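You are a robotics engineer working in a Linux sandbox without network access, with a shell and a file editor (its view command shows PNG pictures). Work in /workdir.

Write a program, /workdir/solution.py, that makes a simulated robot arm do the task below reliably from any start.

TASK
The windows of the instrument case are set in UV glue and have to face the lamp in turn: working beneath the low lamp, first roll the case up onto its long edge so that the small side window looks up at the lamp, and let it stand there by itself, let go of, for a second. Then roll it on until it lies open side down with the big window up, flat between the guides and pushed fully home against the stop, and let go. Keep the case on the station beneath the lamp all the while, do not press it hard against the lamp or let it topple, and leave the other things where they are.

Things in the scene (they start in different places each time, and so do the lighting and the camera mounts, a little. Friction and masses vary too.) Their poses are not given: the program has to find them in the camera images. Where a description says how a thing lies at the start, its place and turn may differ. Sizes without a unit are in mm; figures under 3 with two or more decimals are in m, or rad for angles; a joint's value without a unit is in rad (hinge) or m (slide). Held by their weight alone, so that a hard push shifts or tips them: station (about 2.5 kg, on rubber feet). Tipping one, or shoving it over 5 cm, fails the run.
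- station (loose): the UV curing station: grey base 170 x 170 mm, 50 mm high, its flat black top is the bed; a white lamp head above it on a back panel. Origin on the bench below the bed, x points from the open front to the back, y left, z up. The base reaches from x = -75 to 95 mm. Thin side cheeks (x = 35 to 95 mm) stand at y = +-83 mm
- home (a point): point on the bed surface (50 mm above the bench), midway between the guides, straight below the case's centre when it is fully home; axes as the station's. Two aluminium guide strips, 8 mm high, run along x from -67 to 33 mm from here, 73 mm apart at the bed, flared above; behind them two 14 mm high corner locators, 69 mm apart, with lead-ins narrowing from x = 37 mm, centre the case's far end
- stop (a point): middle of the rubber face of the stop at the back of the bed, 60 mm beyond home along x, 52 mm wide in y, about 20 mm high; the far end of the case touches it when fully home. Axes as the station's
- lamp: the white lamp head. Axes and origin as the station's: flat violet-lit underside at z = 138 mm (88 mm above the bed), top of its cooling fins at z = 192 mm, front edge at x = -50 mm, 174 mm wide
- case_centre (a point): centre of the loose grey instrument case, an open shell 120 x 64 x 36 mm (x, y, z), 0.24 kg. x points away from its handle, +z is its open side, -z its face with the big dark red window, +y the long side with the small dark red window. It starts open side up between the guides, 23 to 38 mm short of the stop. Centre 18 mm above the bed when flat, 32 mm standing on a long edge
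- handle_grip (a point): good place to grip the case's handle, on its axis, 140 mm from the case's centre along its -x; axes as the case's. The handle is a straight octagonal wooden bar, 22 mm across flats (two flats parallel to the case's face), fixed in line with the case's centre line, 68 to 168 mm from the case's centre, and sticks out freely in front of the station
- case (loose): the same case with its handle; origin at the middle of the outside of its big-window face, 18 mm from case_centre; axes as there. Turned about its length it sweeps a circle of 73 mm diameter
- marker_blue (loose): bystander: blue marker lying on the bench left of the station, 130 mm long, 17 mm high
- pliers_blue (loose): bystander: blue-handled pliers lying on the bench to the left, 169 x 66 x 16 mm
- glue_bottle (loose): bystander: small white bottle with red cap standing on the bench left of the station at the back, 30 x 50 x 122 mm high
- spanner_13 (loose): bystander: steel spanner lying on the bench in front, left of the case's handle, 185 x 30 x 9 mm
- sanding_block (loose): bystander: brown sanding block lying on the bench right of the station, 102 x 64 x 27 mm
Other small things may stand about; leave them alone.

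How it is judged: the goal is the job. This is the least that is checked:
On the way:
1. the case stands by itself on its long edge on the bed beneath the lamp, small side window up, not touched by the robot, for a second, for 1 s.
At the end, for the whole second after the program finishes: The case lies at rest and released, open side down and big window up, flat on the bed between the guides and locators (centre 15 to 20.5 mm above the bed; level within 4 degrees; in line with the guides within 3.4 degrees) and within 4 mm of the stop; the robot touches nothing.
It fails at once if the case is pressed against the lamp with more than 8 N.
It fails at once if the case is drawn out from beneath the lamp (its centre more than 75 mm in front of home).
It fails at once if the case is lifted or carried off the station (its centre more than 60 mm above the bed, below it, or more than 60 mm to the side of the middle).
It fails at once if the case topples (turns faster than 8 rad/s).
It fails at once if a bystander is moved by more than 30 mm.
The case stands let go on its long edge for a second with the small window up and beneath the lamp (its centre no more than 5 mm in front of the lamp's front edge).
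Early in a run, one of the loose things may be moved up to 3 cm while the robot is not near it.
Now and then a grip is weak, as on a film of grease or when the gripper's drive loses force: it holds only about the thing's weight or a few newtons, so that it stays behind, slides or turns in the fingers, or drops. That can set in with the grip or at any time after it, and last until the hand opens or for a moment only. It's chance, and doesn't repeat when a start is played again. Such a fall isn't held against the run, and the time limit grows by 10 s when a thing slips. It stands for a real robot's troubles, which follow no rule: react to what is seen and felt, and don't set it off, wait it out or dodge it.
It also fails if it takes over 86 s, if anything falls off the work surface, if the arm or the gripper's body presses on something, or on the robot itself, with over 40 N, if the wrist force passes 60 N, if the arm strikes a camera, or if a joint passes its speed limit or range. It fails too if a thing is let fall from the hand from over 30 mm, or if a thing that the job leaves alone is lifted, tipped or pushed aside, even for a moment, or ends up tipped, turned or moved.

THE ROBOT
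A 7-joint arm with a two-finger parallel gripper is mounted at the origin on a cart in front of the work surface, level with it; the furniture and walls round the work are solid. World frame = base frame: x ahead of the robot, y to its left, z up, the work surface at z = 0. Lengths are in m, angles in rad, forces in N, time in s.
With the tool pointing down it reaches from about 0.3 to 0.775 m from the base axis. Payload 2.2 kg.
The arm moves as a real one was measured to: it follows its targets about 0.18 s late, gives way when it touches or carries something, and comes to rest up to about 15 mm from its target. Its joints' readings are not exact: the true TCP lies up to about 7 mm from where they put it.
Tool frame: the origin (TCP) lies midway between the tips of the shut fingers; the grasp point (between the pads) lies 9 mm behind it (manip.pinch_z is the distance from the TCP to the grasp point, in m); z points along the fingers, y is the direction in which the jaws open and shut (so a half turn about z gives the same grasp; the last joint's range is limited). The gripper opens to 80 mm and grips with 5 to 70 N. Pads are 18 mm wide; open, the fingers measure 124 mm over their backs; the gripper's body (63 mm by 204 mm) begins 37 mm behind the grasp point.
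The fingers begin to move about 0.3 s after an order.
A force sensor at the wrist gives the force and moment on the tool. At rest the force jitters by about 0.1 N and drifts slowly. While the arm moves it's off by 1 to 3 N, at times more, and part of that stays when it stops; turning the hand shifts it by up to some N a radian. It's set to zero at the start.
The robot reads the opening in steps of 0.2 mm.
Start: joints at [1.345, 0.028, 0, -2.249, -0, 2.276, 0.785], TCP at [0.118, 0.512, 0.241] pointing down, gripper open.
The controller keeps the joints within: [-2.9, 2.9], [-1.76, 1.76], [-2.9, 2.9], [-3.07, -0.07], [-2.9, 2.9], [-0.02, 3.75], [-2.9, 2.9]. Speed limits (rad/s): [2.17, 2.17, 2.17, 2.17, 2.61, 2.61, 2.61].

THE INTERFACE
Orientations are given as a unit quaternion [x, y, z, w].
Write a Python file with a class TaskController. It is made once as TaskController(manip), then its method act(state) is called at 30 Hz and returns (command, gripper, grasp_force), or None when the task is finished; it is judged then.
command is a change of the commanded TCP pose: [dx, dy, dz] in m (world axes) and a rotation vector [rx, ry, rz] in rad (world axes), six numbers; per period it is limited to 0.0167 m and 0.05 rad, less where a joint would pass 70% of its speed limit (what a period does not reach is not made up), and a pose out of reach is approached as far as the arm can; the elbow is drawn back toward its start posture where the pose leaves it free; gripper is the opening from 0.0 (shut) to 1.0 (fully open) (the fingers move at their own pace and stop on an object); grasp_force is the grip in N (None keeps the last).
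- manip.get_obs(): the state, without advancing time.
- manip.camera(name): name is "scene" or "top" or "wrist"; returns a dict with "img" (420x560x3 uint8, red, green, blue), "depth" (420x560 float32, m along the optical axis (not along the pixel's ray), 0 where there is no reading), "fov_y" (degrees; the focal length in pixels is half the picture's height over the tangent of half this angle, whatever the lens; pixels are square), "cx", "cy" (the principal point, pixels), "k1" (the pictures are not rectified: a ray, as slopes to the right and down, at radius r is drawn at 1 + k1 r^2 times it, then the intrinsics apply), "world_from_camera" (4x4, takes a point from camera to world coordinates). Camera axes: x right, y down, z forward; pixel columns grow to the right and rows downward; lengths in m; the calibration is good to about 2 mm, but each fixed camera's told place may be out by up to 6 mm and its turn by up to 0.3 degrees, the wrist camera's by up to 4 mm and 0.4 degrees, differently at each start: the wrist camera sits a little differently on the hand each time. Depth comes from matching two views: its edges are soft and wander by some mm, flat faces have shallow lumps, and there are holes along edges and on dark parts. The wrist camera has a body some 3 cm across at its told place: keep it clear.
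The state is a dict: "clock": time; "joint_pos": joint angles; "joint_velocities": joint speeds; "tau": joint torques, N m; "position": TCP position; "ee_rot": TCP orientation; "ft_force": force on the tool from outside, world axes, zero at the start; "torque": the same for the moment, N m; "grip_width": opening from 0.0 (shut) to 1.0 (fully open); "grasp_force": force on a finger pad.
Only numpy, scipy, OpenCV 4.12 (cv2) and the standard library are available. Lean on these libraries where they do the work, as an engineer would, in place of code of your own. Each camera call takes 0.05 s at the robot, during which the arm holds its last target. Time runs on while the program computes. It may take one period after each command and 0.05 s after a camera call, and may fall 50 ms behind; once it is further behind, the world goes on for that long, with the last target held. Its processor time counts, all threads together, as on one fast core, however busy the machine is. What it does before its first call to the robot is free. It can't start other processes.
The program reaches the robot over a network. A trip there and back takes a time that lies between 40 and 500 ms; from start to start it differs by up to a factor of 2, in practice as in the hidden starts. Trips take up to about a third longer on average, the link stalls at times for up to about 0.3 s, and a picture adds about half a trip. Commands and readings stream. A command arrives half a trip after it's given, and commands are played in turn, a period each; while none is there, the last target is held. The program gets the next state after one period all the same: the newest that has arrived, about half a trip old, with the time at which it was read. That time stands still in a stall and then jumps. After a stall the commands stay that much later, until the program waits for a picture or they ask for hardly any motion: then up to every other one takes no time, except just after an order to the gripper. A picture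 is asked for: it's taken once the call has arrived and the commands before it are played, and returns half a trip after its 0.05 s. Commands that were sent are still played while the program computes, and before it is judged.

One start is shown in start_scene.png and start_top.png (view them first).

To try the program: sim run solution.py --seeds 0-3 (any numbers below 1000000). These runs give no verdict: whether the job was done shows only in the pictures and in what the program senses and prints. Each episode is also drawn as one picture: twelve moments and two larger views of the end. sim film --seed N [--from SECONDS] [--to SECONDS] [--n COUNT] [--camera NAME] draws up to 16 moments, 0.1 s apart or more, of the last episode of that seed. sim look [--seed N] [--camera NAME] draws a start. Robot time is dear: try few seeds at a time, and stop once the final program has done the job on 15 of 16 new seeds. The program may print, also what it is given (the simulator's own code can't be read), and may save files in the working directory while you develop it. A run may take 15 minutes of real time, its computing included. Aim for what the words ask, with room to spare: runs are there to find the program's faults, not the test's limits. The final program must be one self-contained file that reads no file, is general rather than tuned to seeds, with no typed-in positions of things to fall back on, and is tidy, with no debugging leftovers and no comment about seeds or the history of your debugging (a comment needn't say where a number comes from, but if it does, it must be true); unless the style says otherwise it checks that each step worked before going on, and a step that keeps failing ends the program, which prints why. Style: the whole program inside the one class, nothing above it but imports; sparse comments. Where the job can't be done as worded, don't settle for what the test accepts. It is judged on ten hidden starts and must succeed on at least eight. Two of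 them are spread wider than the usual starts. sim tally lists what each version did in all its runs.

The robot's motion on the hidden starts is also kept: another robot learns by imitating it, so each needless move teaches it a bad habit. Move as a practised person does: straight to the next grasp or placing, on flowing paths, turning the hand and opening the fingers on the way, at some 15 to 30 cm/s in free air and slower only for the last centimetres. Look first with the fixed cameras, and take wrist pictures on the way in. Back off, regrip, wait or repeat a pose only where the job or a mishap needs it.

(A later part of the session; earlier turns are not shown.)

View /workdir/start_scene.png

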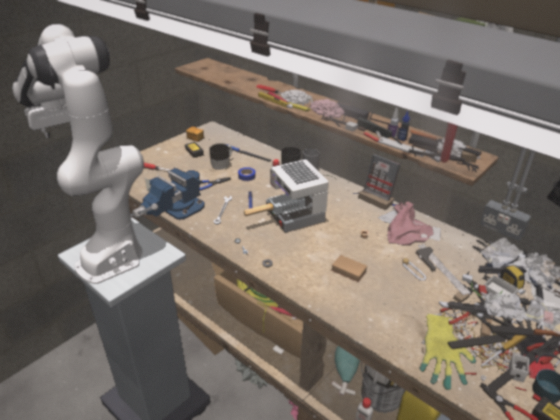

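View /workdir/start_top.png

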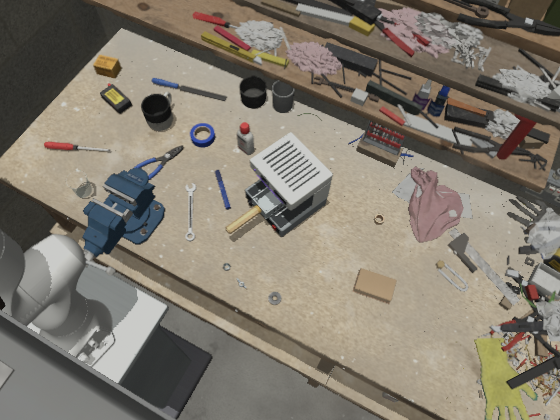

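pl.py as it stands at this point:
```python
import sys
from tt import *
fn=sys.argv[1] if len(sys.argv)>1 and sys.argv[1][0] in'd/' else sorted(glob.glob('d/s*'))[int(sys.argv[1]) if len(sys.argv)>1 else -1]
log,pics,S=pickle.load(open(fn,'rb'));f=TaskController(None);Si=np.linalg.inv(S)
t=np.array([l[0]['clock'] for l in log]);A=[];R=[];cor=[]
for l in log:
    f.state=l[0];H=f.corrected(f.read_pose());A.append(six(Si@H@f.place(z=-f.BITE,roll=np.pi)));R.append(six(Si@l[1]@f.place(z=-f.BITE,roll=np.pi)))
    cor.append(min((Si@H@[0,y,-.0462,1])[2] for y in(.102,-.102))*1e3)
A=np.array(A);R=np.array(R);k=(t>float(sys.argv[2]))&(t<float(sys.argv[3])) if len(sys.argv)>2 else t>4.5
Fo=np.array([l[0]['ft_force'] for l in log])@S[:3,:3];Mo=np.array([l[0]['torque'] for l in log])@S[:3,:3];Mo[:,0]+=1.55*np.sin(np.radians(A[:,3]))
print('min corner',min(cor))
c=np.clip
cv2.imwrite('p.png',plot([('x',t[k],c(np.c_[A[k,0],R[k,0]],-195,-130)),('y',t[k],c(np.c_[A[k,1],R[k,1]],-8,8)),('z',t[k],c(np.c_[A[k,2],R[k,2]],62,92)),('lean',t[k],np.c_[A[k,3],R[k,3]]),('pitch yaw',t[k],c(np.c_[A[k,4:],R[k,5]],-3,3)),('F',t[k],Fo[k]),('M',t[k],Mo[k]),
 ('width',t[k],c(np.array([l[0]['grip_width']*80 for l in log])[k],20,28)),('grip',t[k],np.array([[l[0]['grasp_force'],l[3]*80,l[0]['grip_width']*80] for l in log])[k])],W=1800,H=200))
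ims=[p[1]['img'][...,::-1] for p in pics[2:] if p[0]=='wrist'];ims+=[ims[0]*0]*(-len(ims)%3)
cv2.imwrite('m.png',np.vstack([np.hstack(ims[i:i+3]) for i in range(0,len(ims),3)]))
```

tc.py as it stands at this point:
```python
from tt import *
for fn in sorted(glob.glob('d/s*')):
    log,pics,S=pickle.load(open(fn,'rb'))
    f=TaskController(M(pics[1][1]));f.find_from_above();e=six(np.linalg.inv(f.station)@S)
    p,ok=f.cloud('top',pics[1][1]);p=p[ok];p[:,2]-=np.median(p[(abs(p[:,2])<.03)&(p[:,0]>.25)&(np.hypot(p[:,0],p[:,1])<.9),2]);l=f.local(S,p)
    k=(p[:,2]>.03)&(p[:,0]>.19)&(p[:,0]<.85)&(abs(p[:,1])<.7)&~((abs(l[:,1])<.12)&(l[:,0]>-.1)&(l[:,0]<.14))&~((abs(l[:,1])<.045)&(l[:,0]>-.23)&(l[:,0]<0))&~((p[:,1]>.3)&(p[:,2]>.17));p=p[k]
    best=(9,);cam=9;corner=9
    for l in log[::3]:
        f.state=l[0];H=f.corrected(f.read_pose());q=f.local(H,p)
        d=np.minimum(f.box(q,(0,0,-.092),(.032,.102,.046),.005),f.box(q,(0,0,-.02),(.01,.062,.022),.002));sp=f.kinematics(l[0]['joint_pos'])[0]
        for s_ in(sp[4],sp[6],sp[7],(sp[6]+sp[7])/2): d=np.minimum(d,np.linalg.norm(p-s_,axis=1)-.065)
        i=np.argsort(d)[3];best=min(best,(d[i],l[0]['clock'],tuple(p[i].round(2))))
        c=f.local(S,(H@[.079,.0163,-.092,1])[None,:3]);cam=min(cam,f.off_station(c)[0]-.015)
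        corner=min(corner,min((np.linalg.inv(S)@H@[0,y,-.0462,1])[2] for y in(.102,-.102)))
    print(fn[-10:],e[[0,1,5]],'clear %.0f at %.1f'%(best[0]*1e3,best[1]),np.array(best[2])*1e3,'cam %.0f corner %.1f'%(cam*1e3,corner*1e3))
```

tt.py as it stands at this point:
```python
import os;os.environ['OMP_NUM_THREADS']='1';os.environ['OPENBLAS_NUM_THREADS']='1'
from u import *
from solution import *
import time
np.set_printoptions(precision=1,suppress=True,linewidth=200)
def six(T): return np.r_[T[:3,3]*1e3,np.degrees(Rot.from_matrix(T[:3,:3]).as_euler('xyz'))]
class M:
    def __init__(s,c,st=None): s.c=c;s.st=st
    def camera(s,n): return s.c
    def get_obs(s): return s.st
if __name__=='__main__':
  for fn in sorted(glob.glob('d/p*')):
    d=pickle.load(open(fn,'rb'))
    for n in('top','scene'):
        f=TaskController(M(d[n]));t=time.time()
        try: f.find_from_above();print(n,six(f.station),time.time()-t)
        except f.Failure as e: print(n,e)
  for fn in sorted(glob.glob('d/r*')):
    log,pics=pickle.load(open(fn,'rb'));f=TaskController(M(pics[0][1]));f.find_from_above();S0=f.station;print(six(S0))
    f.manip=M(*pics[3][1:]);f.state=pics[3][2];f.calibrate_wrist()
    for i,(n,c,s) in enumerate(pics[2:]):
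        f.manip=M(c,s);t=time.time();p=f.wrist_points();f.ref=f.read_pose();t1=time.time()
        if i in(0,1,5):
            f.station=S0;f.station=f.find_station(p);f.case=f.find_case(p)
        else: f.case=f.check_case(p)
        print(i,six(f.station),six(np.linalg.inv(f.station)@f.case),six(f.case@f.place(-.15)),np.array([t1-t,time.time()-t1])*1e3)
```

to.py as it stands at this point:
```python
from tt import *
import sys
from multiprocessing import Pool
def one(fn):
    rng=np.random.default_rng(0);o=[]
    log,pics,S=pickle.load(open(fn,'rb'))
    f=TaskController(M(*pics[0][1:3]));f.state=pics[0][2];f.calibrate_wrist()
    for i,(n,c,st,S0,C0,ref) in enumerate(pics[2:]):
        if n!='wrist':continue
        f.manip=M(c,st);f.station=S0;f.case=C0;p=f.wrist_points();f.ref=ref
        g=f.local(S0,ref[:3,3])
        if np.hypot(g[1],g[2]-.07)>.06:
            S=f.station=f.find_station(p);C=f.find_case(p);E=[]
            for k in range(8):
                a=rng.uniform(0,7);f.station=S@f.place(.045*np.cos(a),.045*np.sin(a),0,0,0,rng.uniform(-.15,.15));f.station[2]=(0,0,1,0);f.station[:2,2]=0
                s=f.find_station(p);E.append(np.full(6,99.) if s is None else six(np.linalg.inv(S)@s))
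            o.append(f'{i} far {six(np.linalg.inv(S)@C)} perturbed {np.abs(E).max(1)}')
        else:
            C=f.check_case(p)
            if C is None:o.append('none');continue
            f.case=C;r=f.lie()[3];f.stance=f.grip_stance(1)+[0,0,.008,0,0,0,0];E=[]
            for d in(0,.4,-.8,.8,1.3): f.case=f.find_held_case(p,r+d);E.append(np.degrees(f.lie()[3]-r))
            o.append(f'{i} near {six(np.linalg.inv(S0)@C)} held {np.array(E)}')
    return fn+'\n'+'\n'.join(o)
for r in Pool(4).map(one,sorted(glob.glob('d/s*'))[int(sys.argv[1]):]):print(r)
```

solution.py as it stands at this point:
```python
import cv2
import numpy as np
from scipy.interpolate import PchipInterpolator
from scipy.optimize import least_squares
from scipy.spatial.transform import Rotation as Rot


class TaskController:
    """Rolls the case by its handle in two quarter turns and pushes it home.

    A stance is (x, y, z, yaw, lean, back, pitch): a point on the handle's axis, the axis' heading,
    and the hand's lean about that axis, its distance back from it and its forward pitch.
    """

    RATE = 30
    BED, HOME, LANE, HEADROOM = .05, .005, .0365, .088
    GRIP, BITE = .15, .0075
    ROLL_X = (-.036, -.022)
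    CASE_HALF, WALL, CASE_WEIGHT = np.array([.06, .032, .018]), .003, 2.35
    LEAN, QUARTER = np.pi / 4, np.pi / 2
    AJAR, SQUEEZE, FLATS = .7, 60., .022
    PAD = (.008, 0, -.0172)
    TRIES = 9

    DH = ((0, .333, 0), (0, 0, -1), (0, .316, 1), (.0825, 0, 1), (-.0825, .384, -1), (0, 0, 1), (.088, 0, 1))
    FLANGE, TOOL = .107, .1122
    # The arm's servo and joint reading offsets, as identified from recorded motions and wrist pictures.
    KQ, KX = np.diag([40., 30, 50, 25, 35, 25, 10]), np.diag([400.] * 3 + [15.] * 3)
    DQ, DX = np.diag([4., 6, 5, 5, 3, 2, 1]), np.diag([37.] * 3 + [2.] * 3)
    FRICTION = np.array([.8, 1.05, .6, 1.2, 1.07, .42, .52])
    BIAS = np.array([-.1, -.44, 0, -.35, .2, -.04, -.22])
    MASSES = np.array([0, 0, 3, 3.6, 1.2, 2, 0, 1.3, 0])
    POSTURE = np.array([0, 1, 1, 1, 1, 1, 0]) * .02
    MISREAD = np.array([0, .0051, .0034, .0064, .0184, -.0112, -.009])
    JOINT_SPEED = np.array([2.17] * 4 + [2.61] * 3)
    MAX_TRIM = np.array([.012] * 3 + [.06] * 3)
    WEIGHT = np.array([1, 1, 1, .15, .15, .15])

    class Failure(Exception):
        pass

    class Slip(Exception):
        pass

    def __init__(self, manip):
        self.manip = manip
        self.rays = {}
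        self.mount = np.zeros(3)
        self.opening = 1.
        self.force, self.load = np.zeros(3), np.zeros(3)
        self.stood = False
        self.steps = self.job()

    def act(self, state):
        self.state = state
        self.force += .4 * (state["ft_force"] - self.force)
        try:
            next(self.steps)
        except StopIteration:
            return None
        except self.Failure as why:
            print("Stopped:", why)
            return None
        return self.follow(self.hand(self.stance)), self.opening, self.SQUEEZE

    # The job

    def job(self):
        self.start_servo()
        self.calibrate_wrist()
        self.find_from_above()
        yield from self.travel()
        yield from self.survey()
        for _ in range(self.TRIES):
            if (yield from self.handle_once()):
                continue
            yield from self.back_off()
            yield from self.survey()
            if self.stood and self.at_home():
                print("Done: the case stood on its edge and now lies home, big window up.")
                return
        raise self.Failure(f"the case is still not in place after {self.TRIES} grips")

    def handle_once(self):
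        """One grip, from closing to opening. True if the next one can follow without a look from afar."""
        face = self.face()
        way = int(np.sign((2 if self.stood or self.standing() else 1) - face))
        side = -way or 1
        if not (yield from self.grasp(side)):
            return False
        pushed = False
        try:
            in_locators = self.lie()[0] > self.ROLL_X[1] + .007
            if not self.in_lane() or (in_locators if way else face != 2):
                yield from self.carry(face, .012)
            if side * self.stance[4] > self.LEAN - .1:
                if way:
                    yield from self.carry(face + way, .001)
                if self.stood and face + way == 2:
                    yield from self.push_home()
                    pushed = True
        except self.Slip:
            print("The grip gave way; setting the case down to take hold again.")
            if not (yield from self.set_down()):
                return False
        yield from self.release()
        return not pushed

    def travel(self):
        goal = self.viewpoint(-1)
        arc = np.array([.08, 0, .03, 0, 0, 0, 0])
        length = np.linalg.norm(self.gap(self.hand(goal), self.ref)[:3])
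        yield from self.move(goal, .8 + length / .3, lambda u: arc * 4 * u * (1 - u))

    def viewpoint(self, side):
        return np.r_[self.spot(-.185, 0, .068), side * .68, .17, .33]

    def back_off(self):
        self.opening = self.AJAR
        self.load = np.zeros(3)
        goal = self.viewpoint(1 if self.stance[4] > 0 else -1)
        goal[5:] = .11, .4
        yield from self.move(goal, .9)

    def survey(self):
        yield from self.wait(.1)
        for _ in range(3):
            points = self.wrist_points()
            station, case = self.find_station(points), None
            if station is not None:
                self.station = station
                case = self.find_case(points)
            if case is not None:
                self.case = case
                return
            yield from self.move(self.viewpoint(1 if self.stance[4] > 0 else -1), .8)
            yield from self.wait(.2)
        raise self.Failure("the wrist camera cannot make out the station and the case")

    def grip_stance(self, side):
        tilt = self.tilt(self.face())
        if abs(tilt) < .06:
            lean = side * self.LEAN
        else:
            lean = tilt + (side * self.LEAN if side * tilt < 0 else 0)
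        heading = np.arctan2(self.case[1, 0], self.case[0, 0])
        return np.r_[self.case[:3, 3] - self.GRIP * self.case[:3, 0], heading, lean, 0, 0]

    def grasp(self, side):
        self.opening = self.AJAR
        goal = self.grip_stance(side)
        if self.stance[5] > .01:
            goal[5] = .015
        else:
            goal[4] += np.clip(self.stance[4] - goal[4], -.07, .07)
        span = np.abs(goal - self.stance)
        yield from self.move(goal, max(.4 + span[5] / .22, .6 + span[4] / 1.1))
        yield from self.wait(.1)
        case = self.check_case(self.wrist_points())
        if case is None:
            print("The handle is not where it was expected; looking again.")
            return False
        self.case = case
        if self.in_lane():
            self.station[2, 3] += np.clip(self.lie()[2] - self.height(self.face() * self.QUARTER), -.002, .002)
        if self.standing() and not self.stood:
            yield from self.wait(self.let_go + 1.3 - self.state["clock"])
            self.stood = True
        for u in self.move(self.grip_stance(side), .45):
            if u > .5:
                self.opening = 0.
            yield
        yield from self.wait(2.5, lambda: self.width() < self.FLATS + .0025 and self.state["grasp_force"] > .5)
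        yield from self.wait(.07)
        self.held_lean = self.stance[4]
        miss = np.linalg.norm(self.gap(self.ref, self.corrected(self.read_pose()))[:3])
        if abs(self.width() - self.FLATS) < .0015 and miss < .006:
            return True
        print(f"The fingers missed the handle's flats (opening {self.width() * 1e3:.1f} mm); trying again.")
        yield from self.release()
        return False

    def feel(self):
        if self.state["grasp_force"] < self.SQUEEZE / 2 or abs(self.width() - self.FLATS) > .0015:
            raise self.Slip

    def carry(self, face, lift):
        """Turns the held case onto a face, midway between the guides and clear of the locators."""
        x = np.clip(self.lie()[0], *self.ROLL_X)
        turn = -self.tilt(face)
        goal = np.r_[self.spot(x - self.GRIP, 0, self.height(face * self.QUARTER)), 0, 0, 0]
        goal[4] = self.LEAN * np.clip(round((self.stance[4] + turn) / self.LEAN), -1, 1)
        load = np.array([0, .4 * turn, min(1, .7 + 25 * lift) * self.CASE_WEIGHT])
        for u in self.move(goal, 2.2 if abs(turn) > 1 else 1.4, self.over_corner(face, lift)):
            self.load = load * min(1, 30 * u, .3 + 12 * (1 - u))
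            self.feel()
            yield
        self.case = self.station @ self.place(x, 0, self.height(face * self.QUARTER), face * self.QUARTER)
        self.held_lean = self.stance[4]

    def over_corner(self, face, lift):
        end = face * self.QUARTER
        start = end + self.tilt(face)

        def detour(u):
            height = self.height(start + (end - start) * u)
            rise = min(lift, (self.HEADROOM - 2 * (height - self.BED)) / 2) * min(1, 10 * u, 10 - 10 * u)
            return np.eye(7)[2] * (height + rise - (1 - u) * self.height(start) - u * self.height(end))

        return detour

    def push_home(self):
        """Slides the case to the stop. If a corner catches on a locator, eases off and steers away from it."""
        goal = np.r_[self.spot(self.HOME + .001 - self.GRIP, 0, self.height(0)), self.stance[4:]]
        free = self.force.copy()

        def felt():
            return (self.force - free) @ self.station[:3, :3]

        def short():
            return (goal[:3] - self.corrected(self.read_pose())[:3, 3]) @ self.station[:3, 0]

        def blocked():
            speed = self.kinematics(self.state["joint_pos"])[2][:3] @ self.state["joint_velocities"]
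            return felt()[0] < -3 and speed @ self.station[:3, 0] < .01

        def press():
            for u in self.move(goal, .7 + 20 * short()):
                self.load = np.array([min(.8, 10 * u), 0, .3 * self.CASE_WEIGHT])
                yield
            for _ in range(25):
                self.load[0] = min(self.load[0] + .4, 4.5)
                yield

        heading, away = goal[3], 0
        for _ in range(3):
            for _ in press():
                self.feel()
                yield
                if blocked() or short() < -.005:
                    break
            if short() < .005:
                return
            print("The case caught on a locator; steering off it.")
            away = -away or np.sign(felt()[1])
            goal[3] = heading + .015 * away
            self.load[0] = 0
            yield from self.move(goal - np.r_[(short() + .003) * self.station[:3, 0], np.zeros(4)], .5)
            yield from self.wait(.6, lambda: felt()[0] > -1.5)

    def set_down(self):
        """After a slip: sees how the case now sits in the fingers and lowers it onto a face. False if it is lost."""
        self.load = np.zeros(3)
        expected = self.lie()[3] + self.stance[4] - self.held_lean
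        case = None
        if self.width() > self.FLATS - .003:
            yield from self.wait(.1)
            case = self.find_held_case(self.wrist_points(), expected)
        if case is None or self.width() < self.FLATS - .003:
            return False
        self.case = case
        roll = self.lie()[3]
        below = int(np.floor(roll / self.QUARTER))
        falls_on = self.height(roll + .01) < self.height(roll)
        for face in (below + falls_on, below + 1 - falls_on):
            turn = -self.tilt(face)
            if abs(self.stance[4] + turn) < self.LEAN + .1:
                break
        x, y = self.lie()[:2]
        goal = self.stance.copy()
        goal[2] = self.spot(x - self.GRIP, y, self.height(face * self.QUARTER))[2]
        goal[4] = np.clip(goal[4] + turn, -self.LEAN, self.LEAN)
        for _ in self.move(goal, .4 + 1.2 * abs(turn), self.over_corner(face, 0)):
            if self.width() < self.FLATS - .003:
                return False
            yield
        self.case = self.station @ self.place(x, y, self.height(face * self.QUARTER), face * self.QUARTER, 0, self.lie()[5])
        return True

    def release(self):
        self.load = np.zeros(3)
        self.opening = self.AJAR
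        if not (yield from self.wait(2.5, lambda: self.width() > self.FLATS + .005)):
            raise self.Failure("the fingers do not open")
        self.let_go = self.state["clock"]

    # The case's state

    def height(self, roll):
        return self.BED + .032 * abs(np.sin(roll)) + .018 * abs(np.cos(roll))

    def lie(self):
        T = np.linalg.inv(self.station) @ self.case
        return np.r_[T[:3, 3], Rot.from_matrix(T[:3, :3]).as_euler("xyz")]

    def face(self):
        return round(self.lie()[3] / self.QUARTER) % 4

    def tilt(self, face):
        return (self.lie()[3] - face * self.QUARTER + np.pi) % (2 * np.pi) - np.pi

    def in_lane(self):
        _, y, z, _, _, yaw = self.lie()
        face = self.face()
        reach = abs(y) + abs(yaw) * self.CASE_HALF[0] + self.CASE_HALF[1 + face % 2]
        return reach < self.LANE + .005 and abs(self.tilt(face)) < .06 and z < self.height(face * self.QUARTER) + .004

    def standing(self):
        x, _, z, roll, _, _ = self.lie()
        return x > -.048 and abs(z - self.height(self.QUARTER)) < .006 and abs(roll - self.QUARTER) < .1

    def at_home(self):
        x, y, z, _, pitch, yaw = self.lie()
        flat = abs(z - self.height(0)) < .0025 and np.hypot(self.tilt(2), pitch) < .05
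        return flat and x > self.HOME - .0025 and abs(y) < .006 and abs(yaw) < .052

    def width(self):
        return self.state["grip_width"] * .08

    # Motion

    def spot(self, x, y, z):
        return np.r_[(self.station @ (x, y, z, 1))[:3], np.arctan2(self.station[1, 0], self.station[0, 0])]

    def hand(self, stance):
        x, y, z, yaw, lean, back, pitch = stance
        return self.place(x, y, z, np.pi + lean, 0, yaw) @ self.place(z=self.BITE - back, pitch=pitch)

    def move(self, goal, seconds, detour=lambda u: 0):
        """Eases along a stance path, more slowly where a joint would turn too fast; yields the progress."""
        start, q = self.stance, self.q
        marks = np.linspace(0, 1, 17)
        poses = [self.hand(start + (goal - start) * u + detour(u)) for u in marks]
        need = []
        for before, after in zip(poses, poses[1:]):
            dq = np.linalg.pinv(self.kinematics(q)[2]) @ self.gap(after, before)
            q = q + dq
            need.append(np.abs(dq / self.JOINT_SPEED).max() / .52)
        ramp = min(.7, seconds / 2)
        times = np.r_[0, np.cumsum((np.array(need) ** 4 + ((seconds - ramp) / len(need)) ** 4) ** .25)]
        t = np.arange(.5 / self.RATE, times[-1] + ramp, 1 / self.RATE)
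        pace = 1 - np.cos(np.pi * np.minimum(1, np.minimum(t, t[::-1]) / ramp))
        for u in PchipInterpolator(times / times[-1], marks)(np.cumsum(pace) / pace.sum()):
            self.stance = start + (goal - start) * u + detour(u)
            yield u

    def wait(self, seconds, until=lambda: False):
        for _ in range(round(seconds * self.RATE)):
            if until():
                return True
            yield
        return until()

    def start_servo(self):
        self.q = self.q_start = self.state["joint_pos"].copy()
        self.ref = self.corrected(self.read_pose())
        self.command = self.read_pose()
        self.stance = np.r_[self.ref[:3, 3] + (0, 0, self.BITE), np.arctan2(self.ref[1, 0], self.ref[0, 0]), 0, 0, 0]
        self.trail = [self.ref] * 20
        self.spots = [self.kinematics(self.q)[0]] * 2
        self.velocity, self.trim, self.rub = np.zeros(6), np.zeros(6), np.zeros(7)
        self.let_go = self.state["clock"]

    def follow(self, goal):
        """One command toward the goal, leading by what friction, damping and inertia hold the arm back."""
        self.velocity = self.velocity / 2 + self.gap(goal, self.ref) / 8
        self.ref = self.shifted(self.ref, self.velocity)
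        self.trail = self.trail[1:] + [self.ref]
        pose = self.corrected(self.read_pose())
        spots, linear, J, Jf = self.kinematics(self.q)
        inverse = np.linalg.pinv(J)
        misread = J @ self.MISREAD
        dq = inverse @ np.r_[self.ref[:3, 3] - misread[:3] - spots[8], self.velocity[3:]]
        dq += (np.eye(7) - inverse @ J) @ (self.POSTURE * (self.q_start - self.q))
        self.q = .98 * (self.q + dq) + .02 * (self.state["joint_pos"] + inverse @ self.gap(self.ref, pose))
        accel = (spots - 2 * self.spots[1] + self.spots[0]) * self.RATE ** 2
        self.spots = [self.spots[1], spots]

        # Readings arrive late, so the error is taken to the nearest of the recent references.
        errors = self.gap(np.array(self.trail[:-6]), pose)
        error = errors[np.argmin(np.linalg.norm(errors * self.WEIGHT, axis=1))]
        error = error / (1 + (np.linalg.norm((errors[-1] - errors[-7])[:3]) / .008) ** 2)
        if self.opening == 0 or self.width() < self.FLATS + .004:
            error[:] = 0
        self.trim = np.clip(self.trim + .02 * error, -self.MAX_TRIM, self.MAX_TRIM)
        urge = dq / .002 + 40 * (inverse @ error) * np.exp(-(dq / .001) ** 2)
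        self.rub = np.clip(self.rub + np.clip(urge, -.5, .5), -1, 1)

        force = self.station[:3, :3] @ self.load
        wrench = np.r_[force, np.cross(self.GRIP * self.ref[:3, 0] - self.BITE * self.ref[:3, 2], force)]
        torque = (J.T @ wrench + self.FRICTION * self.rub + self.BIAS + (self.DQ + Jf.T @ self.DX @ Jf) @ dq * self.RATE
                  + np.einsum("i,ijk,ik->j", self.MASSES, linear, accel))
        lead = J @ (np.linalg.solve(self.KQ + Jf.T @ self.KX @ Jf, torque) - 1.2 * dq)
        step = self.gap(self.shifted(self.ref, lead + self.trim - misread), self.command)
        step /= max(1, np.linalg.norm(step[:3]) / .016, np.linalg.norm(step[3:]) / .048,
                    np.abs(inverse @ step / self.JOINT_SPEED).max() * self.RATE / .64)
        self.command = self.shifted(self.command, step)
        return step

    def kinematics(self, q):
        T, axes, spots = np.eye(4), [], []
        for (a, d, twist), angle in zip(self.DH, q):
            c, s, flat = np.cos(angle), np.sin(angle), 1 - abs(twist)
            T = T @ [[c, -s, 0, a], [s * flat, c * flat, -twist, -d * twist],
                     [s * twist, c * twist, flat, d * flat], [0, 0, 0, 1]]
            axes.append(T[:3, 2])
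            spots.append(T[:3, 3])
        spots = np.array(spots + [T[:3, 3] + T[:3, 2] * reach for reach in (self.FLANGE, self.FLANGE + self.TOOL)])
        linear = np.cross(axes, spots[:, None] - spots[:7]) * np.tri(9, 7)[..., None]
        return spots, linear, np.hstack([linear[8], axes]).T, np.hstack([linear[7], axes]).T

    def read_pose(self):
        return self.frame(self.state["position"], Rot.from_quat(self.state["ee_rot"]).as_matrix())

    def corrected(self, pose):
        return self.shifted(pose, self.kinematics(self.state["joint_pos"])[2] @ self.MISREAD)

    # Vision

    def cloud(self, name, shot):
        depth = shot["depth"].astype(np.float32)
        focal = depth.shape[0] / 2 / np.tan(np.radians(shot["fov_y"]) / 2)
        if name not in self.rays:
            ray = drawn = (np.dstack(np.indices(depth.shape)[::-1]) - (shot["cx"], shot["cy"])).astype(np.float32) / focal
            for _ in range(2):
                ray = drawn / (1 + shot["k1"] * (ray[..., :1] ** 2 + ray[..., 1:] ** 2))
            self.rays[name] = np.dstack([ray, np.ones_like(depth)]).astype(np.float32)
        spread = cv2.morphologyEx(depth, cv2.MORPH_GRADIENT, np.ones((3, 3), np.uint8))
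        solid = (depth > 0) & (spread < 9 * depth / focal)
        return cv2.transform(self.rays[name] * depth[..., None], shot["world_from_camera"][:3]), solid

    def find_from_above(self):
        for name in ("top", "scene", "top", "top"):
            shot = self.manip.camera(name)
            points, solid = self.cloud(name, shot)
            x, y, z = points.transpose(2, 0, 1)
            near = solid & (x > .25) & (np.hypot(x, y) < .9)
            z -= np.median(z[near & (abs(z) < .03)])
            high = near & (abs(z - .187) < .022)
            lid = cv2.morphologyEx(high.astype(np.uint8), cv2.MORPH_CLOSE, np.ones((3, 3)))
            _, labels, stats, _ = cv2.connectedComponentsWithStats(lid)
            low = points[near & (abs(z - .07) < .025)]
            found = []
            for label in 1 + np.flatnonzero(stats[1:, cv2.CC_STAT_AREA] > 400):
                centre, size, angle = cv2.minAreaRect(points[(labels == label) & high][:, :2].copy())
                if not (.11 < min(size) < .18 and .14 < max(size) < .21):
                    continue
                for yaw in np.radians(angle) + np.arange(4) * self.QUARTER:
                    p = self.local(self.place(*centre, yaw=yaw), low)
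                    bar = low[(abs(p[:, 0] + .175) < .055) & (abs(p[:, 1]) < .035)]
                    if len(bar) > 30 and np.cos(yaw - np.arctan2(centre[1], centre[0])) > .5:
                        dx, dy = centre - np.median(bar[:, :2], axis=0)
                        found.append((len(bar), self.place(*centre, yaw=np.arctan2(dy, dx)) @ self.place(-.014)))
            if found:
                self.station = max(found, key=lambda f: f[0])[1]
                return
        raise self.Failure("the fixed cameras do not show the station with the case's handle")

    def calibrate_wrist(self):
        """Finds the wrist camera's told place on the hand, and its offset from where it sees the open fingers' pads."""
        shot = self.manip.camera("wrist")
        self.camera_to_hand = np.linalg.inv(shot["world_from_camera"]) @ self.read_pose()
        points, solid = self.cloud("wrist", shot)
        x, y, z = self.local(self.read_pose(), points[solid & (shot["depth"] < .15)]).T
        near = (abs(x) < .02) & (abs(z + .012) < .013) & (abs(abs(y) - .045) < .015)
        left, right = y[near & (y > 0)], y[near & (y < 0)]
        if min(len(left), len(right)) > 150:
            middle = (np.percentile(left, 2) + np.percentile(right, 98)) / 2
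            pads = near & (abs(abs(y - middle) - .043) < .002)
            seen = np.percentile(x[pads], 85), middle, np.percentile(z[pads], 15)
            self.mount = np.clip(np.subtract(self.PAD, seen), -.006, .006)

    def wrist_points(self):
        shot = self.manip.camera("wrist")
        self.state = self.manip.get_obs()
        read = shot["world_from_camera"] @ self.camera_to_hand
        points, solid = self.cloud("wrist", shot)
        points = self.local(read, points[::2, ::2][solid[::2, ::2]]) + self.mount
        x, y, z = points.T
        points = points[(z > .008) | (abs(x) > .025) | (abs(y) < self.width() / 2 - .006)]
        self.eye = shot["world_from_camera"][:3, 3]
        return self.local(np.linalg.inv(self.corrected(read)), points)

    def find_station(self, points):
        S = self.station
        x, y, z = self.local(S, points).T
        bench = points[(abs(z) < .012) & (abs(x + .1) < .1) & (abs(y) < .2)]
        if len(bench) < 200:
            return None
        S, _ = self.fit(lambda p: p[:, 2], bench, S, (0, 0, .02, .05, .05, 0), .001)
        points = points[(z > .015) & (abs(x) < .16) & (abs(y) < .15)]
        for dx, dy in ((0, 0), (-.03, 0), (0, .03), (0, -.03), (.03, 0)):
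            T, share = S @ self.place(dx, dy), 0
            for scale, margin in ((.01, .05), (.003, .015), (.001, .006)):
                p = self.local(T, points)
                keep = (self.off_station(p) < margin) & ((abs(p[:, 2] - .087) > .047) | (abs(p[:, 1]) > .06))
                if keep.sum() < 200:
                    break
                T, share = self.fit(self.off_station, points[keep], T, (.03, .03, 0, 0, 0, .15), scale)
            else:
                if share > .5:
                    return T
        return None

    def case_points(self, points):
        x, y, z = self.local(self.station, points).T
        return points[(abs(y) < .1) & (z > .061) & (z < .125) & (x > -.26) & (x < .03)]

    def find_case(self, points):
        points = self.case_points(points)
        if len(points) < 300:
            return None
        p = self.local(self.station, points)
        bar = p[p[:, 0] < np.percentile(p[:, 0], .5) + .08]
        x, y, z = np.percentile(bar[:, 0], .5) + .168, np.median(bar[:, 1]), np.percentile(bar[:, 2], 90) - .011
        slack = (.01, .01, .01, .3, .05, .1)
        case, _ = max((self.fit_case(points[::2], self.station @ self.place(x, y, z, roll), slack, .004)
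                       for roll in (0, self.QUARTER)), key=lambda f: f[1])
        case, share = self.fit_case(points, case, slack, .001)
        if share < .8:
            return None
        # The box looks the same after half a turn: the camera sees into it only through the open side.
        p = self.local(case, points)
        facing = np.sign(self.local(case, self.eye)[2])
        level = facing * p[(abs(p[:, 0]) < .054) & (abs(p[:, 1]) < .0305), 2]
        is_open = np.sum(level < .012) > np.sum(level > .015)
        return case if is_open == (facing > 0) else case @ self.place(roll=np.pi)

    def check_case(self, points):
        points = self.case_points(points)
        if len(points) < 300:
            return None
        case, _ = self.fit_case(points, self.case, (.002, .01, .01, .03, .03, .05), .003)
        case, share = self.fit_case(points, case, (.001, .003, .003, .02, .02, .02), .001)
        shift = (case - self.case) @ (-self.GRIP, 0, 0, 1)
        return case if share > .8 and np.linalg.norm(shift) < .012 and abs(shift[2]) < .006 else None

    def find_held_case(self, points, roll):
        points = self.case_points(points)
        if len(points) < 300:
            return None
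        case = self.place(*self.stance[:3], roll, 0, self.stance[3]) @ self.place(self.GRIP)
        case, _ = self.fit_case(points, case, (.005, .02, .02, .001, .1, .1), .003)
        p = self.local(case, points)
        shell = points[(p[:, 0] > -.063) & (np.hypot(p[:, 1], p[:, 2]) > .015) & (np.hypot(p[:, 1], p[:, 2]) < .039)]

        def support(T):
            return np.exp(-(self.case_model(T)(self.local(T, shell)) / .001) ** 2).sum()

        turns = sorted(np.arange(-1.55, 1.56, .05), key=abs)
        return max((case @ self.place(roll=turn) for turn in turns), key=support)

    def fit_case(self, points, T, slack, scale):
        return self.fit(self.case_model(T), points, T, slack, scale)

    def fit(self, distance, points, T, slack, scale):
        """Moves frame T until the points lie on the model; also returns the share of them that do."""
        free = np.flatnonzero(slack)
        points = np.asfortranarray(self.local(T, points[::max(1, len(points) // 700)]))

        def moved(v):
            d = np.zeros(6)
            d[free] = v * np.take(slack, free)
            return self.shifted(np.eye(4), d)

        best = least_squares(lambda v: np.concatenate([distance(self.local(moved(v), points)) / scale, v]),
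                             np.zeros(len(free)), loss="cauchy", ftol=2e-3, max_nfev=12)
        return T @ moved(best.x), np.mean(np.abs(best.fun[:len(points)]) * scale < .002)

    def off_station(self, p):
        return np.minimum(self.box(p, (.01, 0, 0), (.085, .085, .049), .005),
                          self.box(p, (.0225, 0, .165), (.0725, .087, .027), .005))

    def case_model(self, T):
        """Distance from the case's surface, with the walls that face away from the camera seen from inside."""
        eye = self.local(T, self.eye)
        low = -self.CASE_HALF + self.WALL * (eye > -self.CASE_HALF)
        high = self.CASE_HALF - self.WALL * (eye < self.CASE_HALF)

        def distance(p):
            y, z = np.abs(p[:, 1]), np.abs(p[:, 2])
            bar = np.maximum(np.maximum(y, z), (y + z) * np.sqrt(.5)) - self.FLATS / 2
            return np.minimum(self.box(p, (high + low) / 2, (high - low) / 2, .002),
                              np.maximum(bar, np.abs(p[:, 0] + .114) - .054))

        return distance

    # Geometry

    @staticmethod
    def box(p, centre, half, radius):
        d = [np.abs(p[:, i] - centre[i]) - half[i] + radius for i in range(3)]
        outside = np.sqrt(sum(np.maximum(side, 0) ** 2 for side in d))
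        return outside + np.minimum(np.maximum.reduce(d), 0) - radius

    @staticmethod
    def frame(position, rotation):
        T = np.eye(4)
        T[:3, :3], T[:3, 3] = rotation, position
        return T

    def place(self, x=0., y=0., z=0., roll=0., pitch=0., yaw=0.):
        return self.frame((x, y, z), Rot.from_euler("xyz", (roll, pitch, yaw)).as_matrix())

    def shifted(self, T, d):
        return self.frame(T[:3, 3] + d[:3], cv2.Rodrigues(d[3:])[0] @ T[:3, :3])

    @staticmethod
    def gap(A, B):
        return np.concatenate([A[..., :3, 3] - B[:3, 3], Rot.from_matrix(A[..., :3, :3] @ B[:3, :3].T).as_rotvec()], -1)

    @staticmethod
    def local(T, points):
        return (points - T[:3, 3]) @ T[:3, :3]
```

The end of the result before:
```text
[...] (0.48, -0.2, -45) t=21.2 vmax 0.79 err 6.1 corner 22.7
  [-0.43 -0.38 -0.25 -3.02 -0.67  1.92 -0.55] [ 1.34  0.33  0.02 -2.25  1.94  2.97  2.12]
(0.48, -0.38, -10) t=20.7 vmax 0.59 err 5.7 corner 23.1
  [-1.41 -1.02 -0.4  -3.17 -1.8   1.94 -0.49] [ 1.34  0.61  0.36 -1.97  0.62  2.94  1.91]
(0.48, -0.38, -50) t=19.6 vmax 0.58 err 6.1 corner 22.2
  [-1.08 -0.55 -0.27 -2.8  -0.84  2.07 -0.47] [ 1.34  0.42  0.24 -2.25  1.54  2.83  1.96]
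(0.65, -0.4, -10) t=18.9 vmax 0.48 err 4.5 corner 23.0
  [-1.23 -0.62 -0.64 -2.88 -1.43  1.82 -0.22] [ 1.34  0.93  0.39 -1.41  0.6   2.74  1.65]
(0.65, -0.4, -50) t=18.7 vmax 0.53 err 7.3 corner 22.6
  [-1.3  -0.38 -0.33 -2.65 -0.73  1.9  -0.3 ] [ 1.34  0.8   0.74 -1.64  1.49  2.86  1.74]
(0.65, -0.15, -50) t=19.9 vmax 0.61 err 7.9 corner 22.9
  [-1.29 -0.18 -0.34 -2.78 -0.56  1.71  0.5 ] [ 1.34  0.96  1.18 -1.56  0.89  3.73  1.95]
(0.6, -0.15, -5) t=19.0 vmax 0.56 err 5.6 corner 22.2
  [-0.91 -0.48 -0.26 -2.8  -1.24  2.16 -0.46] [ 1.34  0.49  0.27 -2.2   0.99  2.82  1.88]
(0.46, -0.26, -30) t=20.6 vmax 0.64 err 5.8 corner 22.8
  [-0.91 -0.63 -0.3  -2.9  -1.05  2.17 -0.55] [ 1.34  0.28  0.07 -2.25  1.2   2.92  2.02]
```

```bash
cd /workdir; python3 - <<'E'
exec(open('ed.py').read())
block("        arc = np.array","    def viewpoint",'''        middle = self.hand((self.stance + goal) / 2)[:2, 3]
        arc = np.r_[middle * max(0, .45 / np.linalg.norm(middle) - 1), .03, np.zeros(4)]
        length = np.linalg.norm(self.gap(self.hand(goal), self.ref)[:3]) + np.linalg.norm(arc) / 2
        yield from self.move(goal, .7 + length / .3, lambda u: arc * 4 * u * (1 - u))

''')
rep("""        goal[5:] = .11, .4
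        yield from self.move(goal, .9)""","""        goal[5:] = .11, .38
        # The hand draws back before it rises, which keeps the wrist camera away from the lamp.
        late = np.eye(7)[5] * (self.stance[5] - goal[5])
        yield from self.move(goal, 1., lambda u: late * u * (1 - u))""")
rep("            goal[5] = .015\n","            goal[5:] = .015, .12\n")
rep("            lean = side * self.LEAN\n","            # A little short of the flats when the case lies low: the hand's corner then clears things on the bench.\n            lean = side * (self.LEAN - .026 * (self.face() % 2 == 0))\n")
rep("np.array([.012] * 3 + [.06] * 3)","np.array([.02] * 3 + [.1] * 3)")
rep("self.height(0)), self.stance[4:]]","self.height(0)), self.LEAN, 0, 0]")
save()
E
python3 tw.py | grep -v Done
cat dev.py - > injA.py <<'E'
Base2=TaskController
class TaskController(Base2):
    once=True
    def at_home(s):
        r=super().at_home()
        if r and s.once: s.once=False;s.stood=False;print('inject: forget standing');return False
        return r
    def push_home(s):
        d=.0045 if s.once else -.0045
        print('inject lateral',d);s.station=s.station@s.place(0,d);yield from super().push_home()
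E
sim run injA.py --seeds 30; python3 pl.py -1 16 50;python3 tc.py | tail -1
```

View /workdir/p.png

```text
(0.56, -0.29, -28) t=19.3 vmax 0.56 err 5.9 corner 22.1
  [-1.07 -0.25 -0.31 -2.58 -1.07  2.2  -0.46] [ 1.34  0.47  0.31 -2.25  1.23  2.79  1.92]
(0.48, -0.2, -22) t=20.7 vmax 0.64 err 6.4 corner 22.9
  [-0.79 -0.35 -0.41 -2.92 -1.2   2.09 -0.57] [ 1.34  0.26  0.11 -2.25  1.2   2.93  2.11]
(0.48, -0.2, -45) t=21.4 vmax 0.79 err 6.1 corner 22.5
  [-0.43 -0.33 -0.29 -3.03 -0.66  1.93 -0.6 ] [ 1.34  0.32  0.02 -2.25  1.97  2.97  2.11]
(0.48, -0.38, -10) t=20.9 vmax 0.59 err 5.6 corner 23.7
  [-1.41 -0.49 -0.44 -2.92 -1.98  1.94 -0.49] [ 1.34  0.61  0.3  -1.97  0.62  2.94  2.06]
(0.48, -0.38, -50) t=19.9 vmax 0.58 err 6.1 corner 22.1
  [-1.07 -0.21 -0.37 -2.72 -0.82  2.07 -0.49] [ 1.34  0.42  0.26 -2.25  1.56  2.83  1.95]
(0.65, -0.4, -10) t=19.1 vmax 0.48 err 4.4 corner 22.7
  [-1.23 -0.32 -0.65 -2.64 -1.45  1.82 -0.22] [ 1.34  0.93  0.38 -1.41  0.6   2.75  1.7 ]
(0.65, -0.4, -50) t=18.8 vmax 0.48 err 7.2 corner 23.3
  [-1.33 -0.27 -0.37 -2.54 -0.7   1.91 -0.27] [ 1.34  0.79  0.78 -1.67  1.44  2.89  1.74]
(0.65, -0.15, -50) t=20.0 vmax 0.61 err 7.9 corner 23.8
  [-1.29 -0.22 -0.3  -2.78 -0.56  1.7   0.52] [ 1.34  0.96  1.17 -1.56  0.88  3.75  1.95]
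(0.6, -0.15, -5) t=19.2 vmax 0.56 err 5.6 corner 22.0
  [-0.92 -0.3  -0.27 -2.7  -1.37  2.16 -0.47] [ 1.34  0.49  0.29 -2.2   1.    2.82  1.97]
(0.46, -0.26, -30) t=20.8 vmax 0.64 err 5.9 corner 22.5
  [-0.91 -0.34 -0.34 -2.9  -1.16  2.07 -0.56] [ 1.34  0.28  0.05 -2.25  1.24  2.92  2.1 ]
seed 30: ran (51.86 s, 0.08 s of it while the program computed)
  peaks (forces smoothed over 0.04 s; joint_speed as a share of its limit): {'wrist_N': 10.39, 'joint_speed': 0.51}
  printed:
    4.4 survey dS [ 8.4 11.4  2.   0.2 -0.5  2.8] S [ 598.1 -267.3    2.     0.2   -0.5  -22.2] C [-21.5   2.2  68.   -0.2   0.1  -1.2]
    6.0 check [-22.4   1.3  68.3  -0.8  -0.1  -1.2]
    9.8 release: width 21.3..21.3 force 60..60
    13.3 check [-22.8  -5.1  82.1  90.   -0.2  -1. ]
    inject lateral 0.0045
    18.1 entering [-9.9 -4.2 68.6 44.4  0.  -0.3] far y -4.5
    The case caught on a locator; steering off it.
    The case caught on a locator; steering off it.
    The case caught on a locator; steering off it.
    22.7 release: width 21.3..21.3 force 60..60
    25.1 survey dS [-1.2 -6.2  0.2  0.  -0.  -1.3] S [ 596.3 -268.5    2.6    0.3   -0.5  -23.6] C [ -8.3   3.3  68.6 179.8  -0.2   0.1]
    26.4 check [  -9.3    2.6   67.7 -179.9    0.1   -0.1]
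    inject lateral 0.0045
    28.2 entering [-9.9 -1.3 69.  43.   0.1 -0.1] far y -1.4
    The case caught on a locator; steering off it.
    30.4 release: width 21.3..21.3 force 60..60
    32.5 survey dS [ 0.2 -4.4  0.6  0.  -0.1 -0. ] S [ 596.6 -268.4    2.9    0.3   -0.5  -23.6] C [  4.7   2.7  68.2 179.7  -0.   -1.1]
    inject: forget standing
    33.9 check [  3.9   2.   67.4 179.8   0.1  -1.2]
    39.1 release: width 21.3..21.3 force 60..60
    40.8 check [-22.2   5.1  82.1  90.   -0.1   1.1]
    inject lateral -0.0045
    45.9 entering [-8.6  1.9 67.5 44.3  0.3  0.2] far y 2.1
    The case caught on a locator; steering off it.
    47.9 release: width 21.3..21.3 force 60..60
    50.4 survey dS [-0.1  4.5  0.4  0.   0.   0.3] S [ 596.5 -268.4    2.8    0.3   -0.5  -23.3] C [  5.2  -2.2  68.6 179.6  -0.2   0.4]
    Done: the case stood on its edge and now lies home, big window up.
    /workdir/d/s1799221831807.pkl
seed 30 drawn, picture: /workdir/pics/film_29_30.png
1 run
min corner 23.3243505964051
831807.pkl [7.4 9.7 1.8] clear 81 at 3.8 [400.  80. 110.] cam 9 corner 23.3
```

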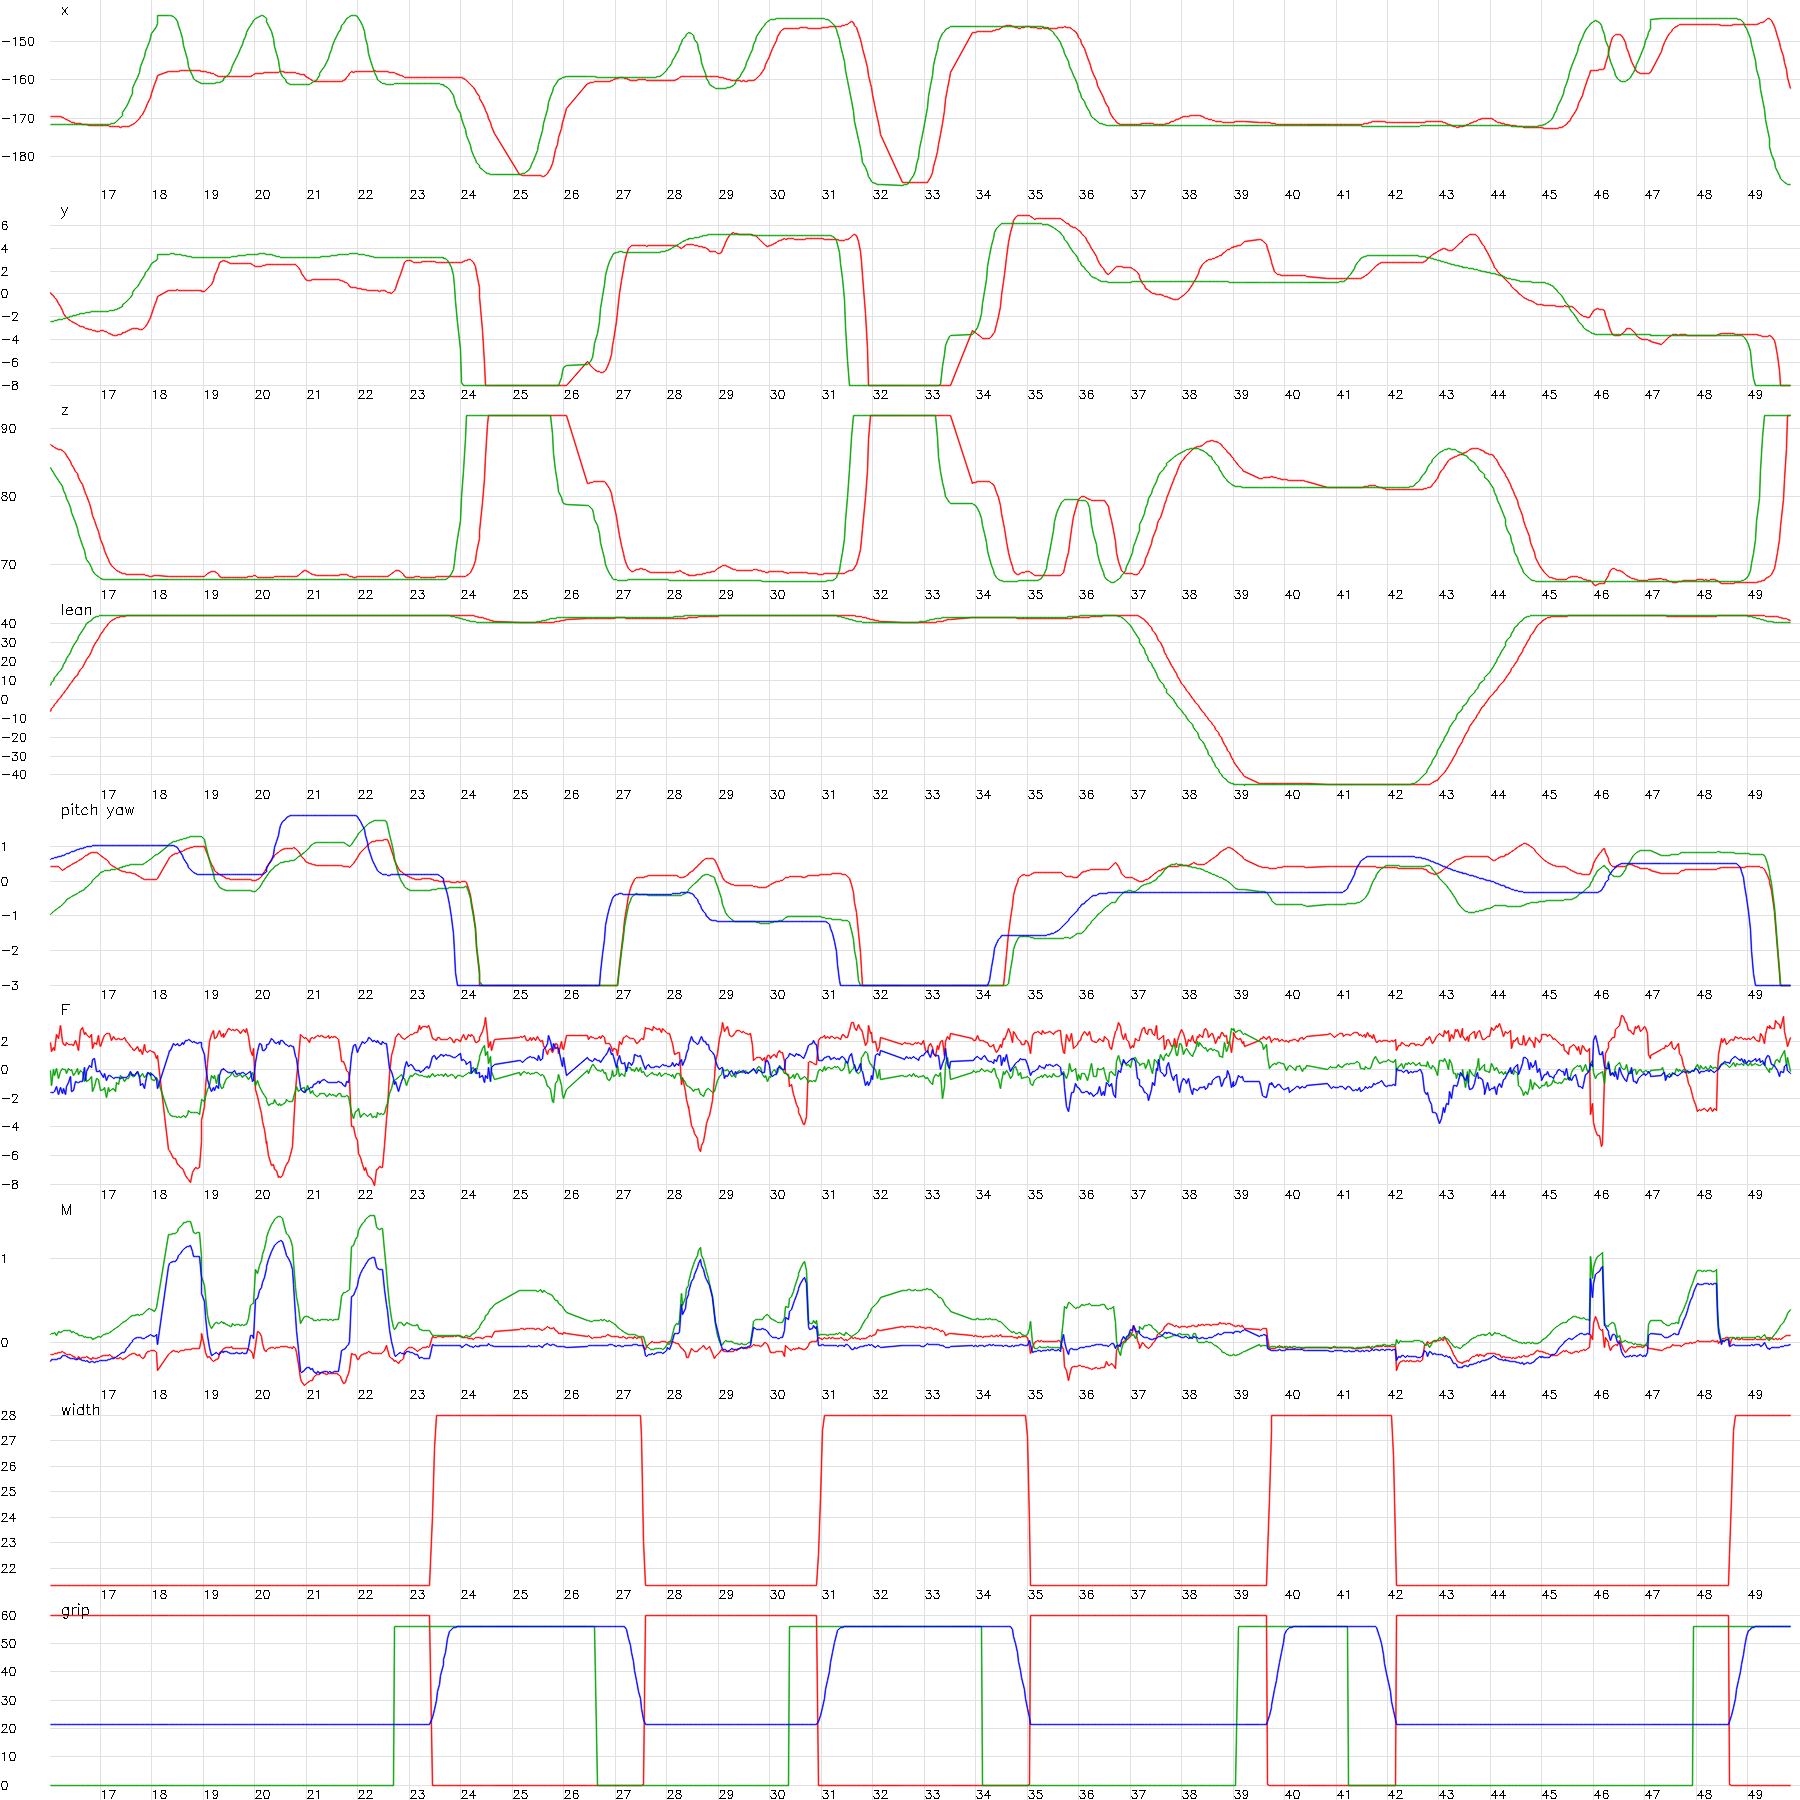

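```bash
cd /workdir; cat > ts.py <<'E'
from tt import *
from multiprocessing import Pool
def one(fn):
    log,pics,S=pickle.load(open(fn,'rb'))
    f=TaskController(M(*pics[0][1:3]));f.state=pics[0][2];f.calibrate_wrist();o=[]
    for n,c,st,S0,C0,ref in(pics[2],pics[-1]):
        f.manip=M(c,st);f.station=S0;p=f.wrist_points();o.append(f.find_station(p))
    f.station=o[1];f.case=f.find_case(p);l=f.lie()
    d=six(np.linalg.inv(o[0])@o[1]);return np.r_[d[[0,1,2,5]],d[1]+d[5]*.87,l[0]*1e3,l[2]*1e3]
F=[x for x in sorted(glob.glob('d/s*')) if x[-10:-4] not in('120353','425562','741965','002153')]
R=np.array(Pool(4).map(one,F));np.set_printoptions(precision=2);print(R.mean(0),R.std(0))
E
python3 ts.py; python3 - <<'E'
exec(open('ed.py').read())
block("        return np.minimum(self.box(p, (.01, 0, 0)","    def case_model",'''        base = self.box(p, (.01, 0, 0), (.085, .085, .0455), .005)
        bed = self.box(p, (.009, 0, 0), (.08, .075, self.BED), .001)
        lamp = self.box(p, (.0225, 0, .158), (.0725, .087, .021), .006)
        return np.minimum.reduce([base, bed, lamp])

''')
block("        heading, away = goal[3], 0\n","        for _ in range(3):\n            for _ in press","")
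rep("            away = -away or np.sign(felt()[1])\n            goal[3] = heading + .015 * away\n","            goal[:4] += np.sign(felt()[1]) * np.r_[.001 * self.station[:3, 1], .012]\n")
rep("            if not self.in_lane() or (in_locators if way else face != 2):\n                yield from self.carry(face, .012)\n","            if not self.in_lane():\n                yield from self.carry(face, .012)\n            elif in_locators if way else face != 2:\n                yield from self.carry(face, .001)\n")
rep("min(1, 10 * u, 10 - 10 * u)","min(1, 5 * u, 5 - 5 * u)")
save()
E
python3 ts.py; python3 to.py 14 | grep far
```

```text
[-0.38 -0.13  0.08 -0.57 -0.63  4.97 68.45] [0.68 0.71 0.82 0.26 0.91 0.23 0.41]
[-0.07 -0.58  0.08 -0.01 -0.6   5.1  68.45] [0.64 0.71 0.82 0.24 0.87 0.22 0.41]
0 far [-23.    1.8  68.2   0.    0.1  -0.1] perturbed [ 0.5  0.5  0.5  0.7 83.8  0.5  0.5  0.5]
5 far [  5.2   1.6  68.8 179.9  -0.2   0. ] perturbed [0.2 0.2 0.2 0.2 0.1 0.1 0.2 0. ]
0 far [-26.3  -1.3  68.1  -0.3   0.    1.5] perturbed [ 0.1  0.1  0.1  0.1 38.3  0.1  0.   0.2]
3 far [  4.9   1.3  68.5 179.8  -0.1   0.5] perturbed [0.1 0.1 0.2 0.1 0.1 0.1 0.1 0.1]
0 far [-22.8   2.4  68.3  -0.2   0.   -0.4] perturbed [ 0.1  0.1  0.2 80.8 37.7  0.   0.2  0.2]
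3 far [  5.2   1.7  68.6 179.9  -0.    0.4] perturbed [0.2 0.2 0.1 0.1 0.1 0.1 0.2 0.1]
0 far [-25.6   2.6  67.9  -0.    0.1   1.1] perturbed [ 0.2  0.1  0.   0.1 37.6  0.1  0.1  0.1]
3 far [  4.8   1.5  68.6 179.8  -0.3   0.8] perturbed [0.  0.2 0.1 0.3 0.1 0.2 0.2 0.2]
0 far [-23.    1.8  68.2   0.    0.1  -0.1] perturbed [ 0.5  0.5  0.5  0.7 83.8  0.5  0.5  0.5]
4 far [  5.   -0.3  68.3 179.5   0.    0. ] perturbed [0.3 0.4 0.3 0.3 0.5 0.3 0.3 0.2]
0 far [-21.    1.8  68.   -0.2   0.1  -0.5] perturbed [ 0.2  0.   0.   0.1 38.2  0.   0.   0.1]
3 far [ -8.1   3.6  68.7 179.8  -0.2  -0.1] perturbed [0.1 0.1 0.3 0.2 0.2 0.2 0.1 0.2]
5 far [  4.8   2.9  68.2 179.7  -0.   -1.3] perturbed [0.1 0.1 0.1 0.1 0.3 0.1 0.1 0.1]
8 far [  5.3  -1.9  68.6 179.6  -0.2   0.3] perturbed [ 0.2  0.1  0.2  0.1 45.   0.1 85.9  0.1]
```

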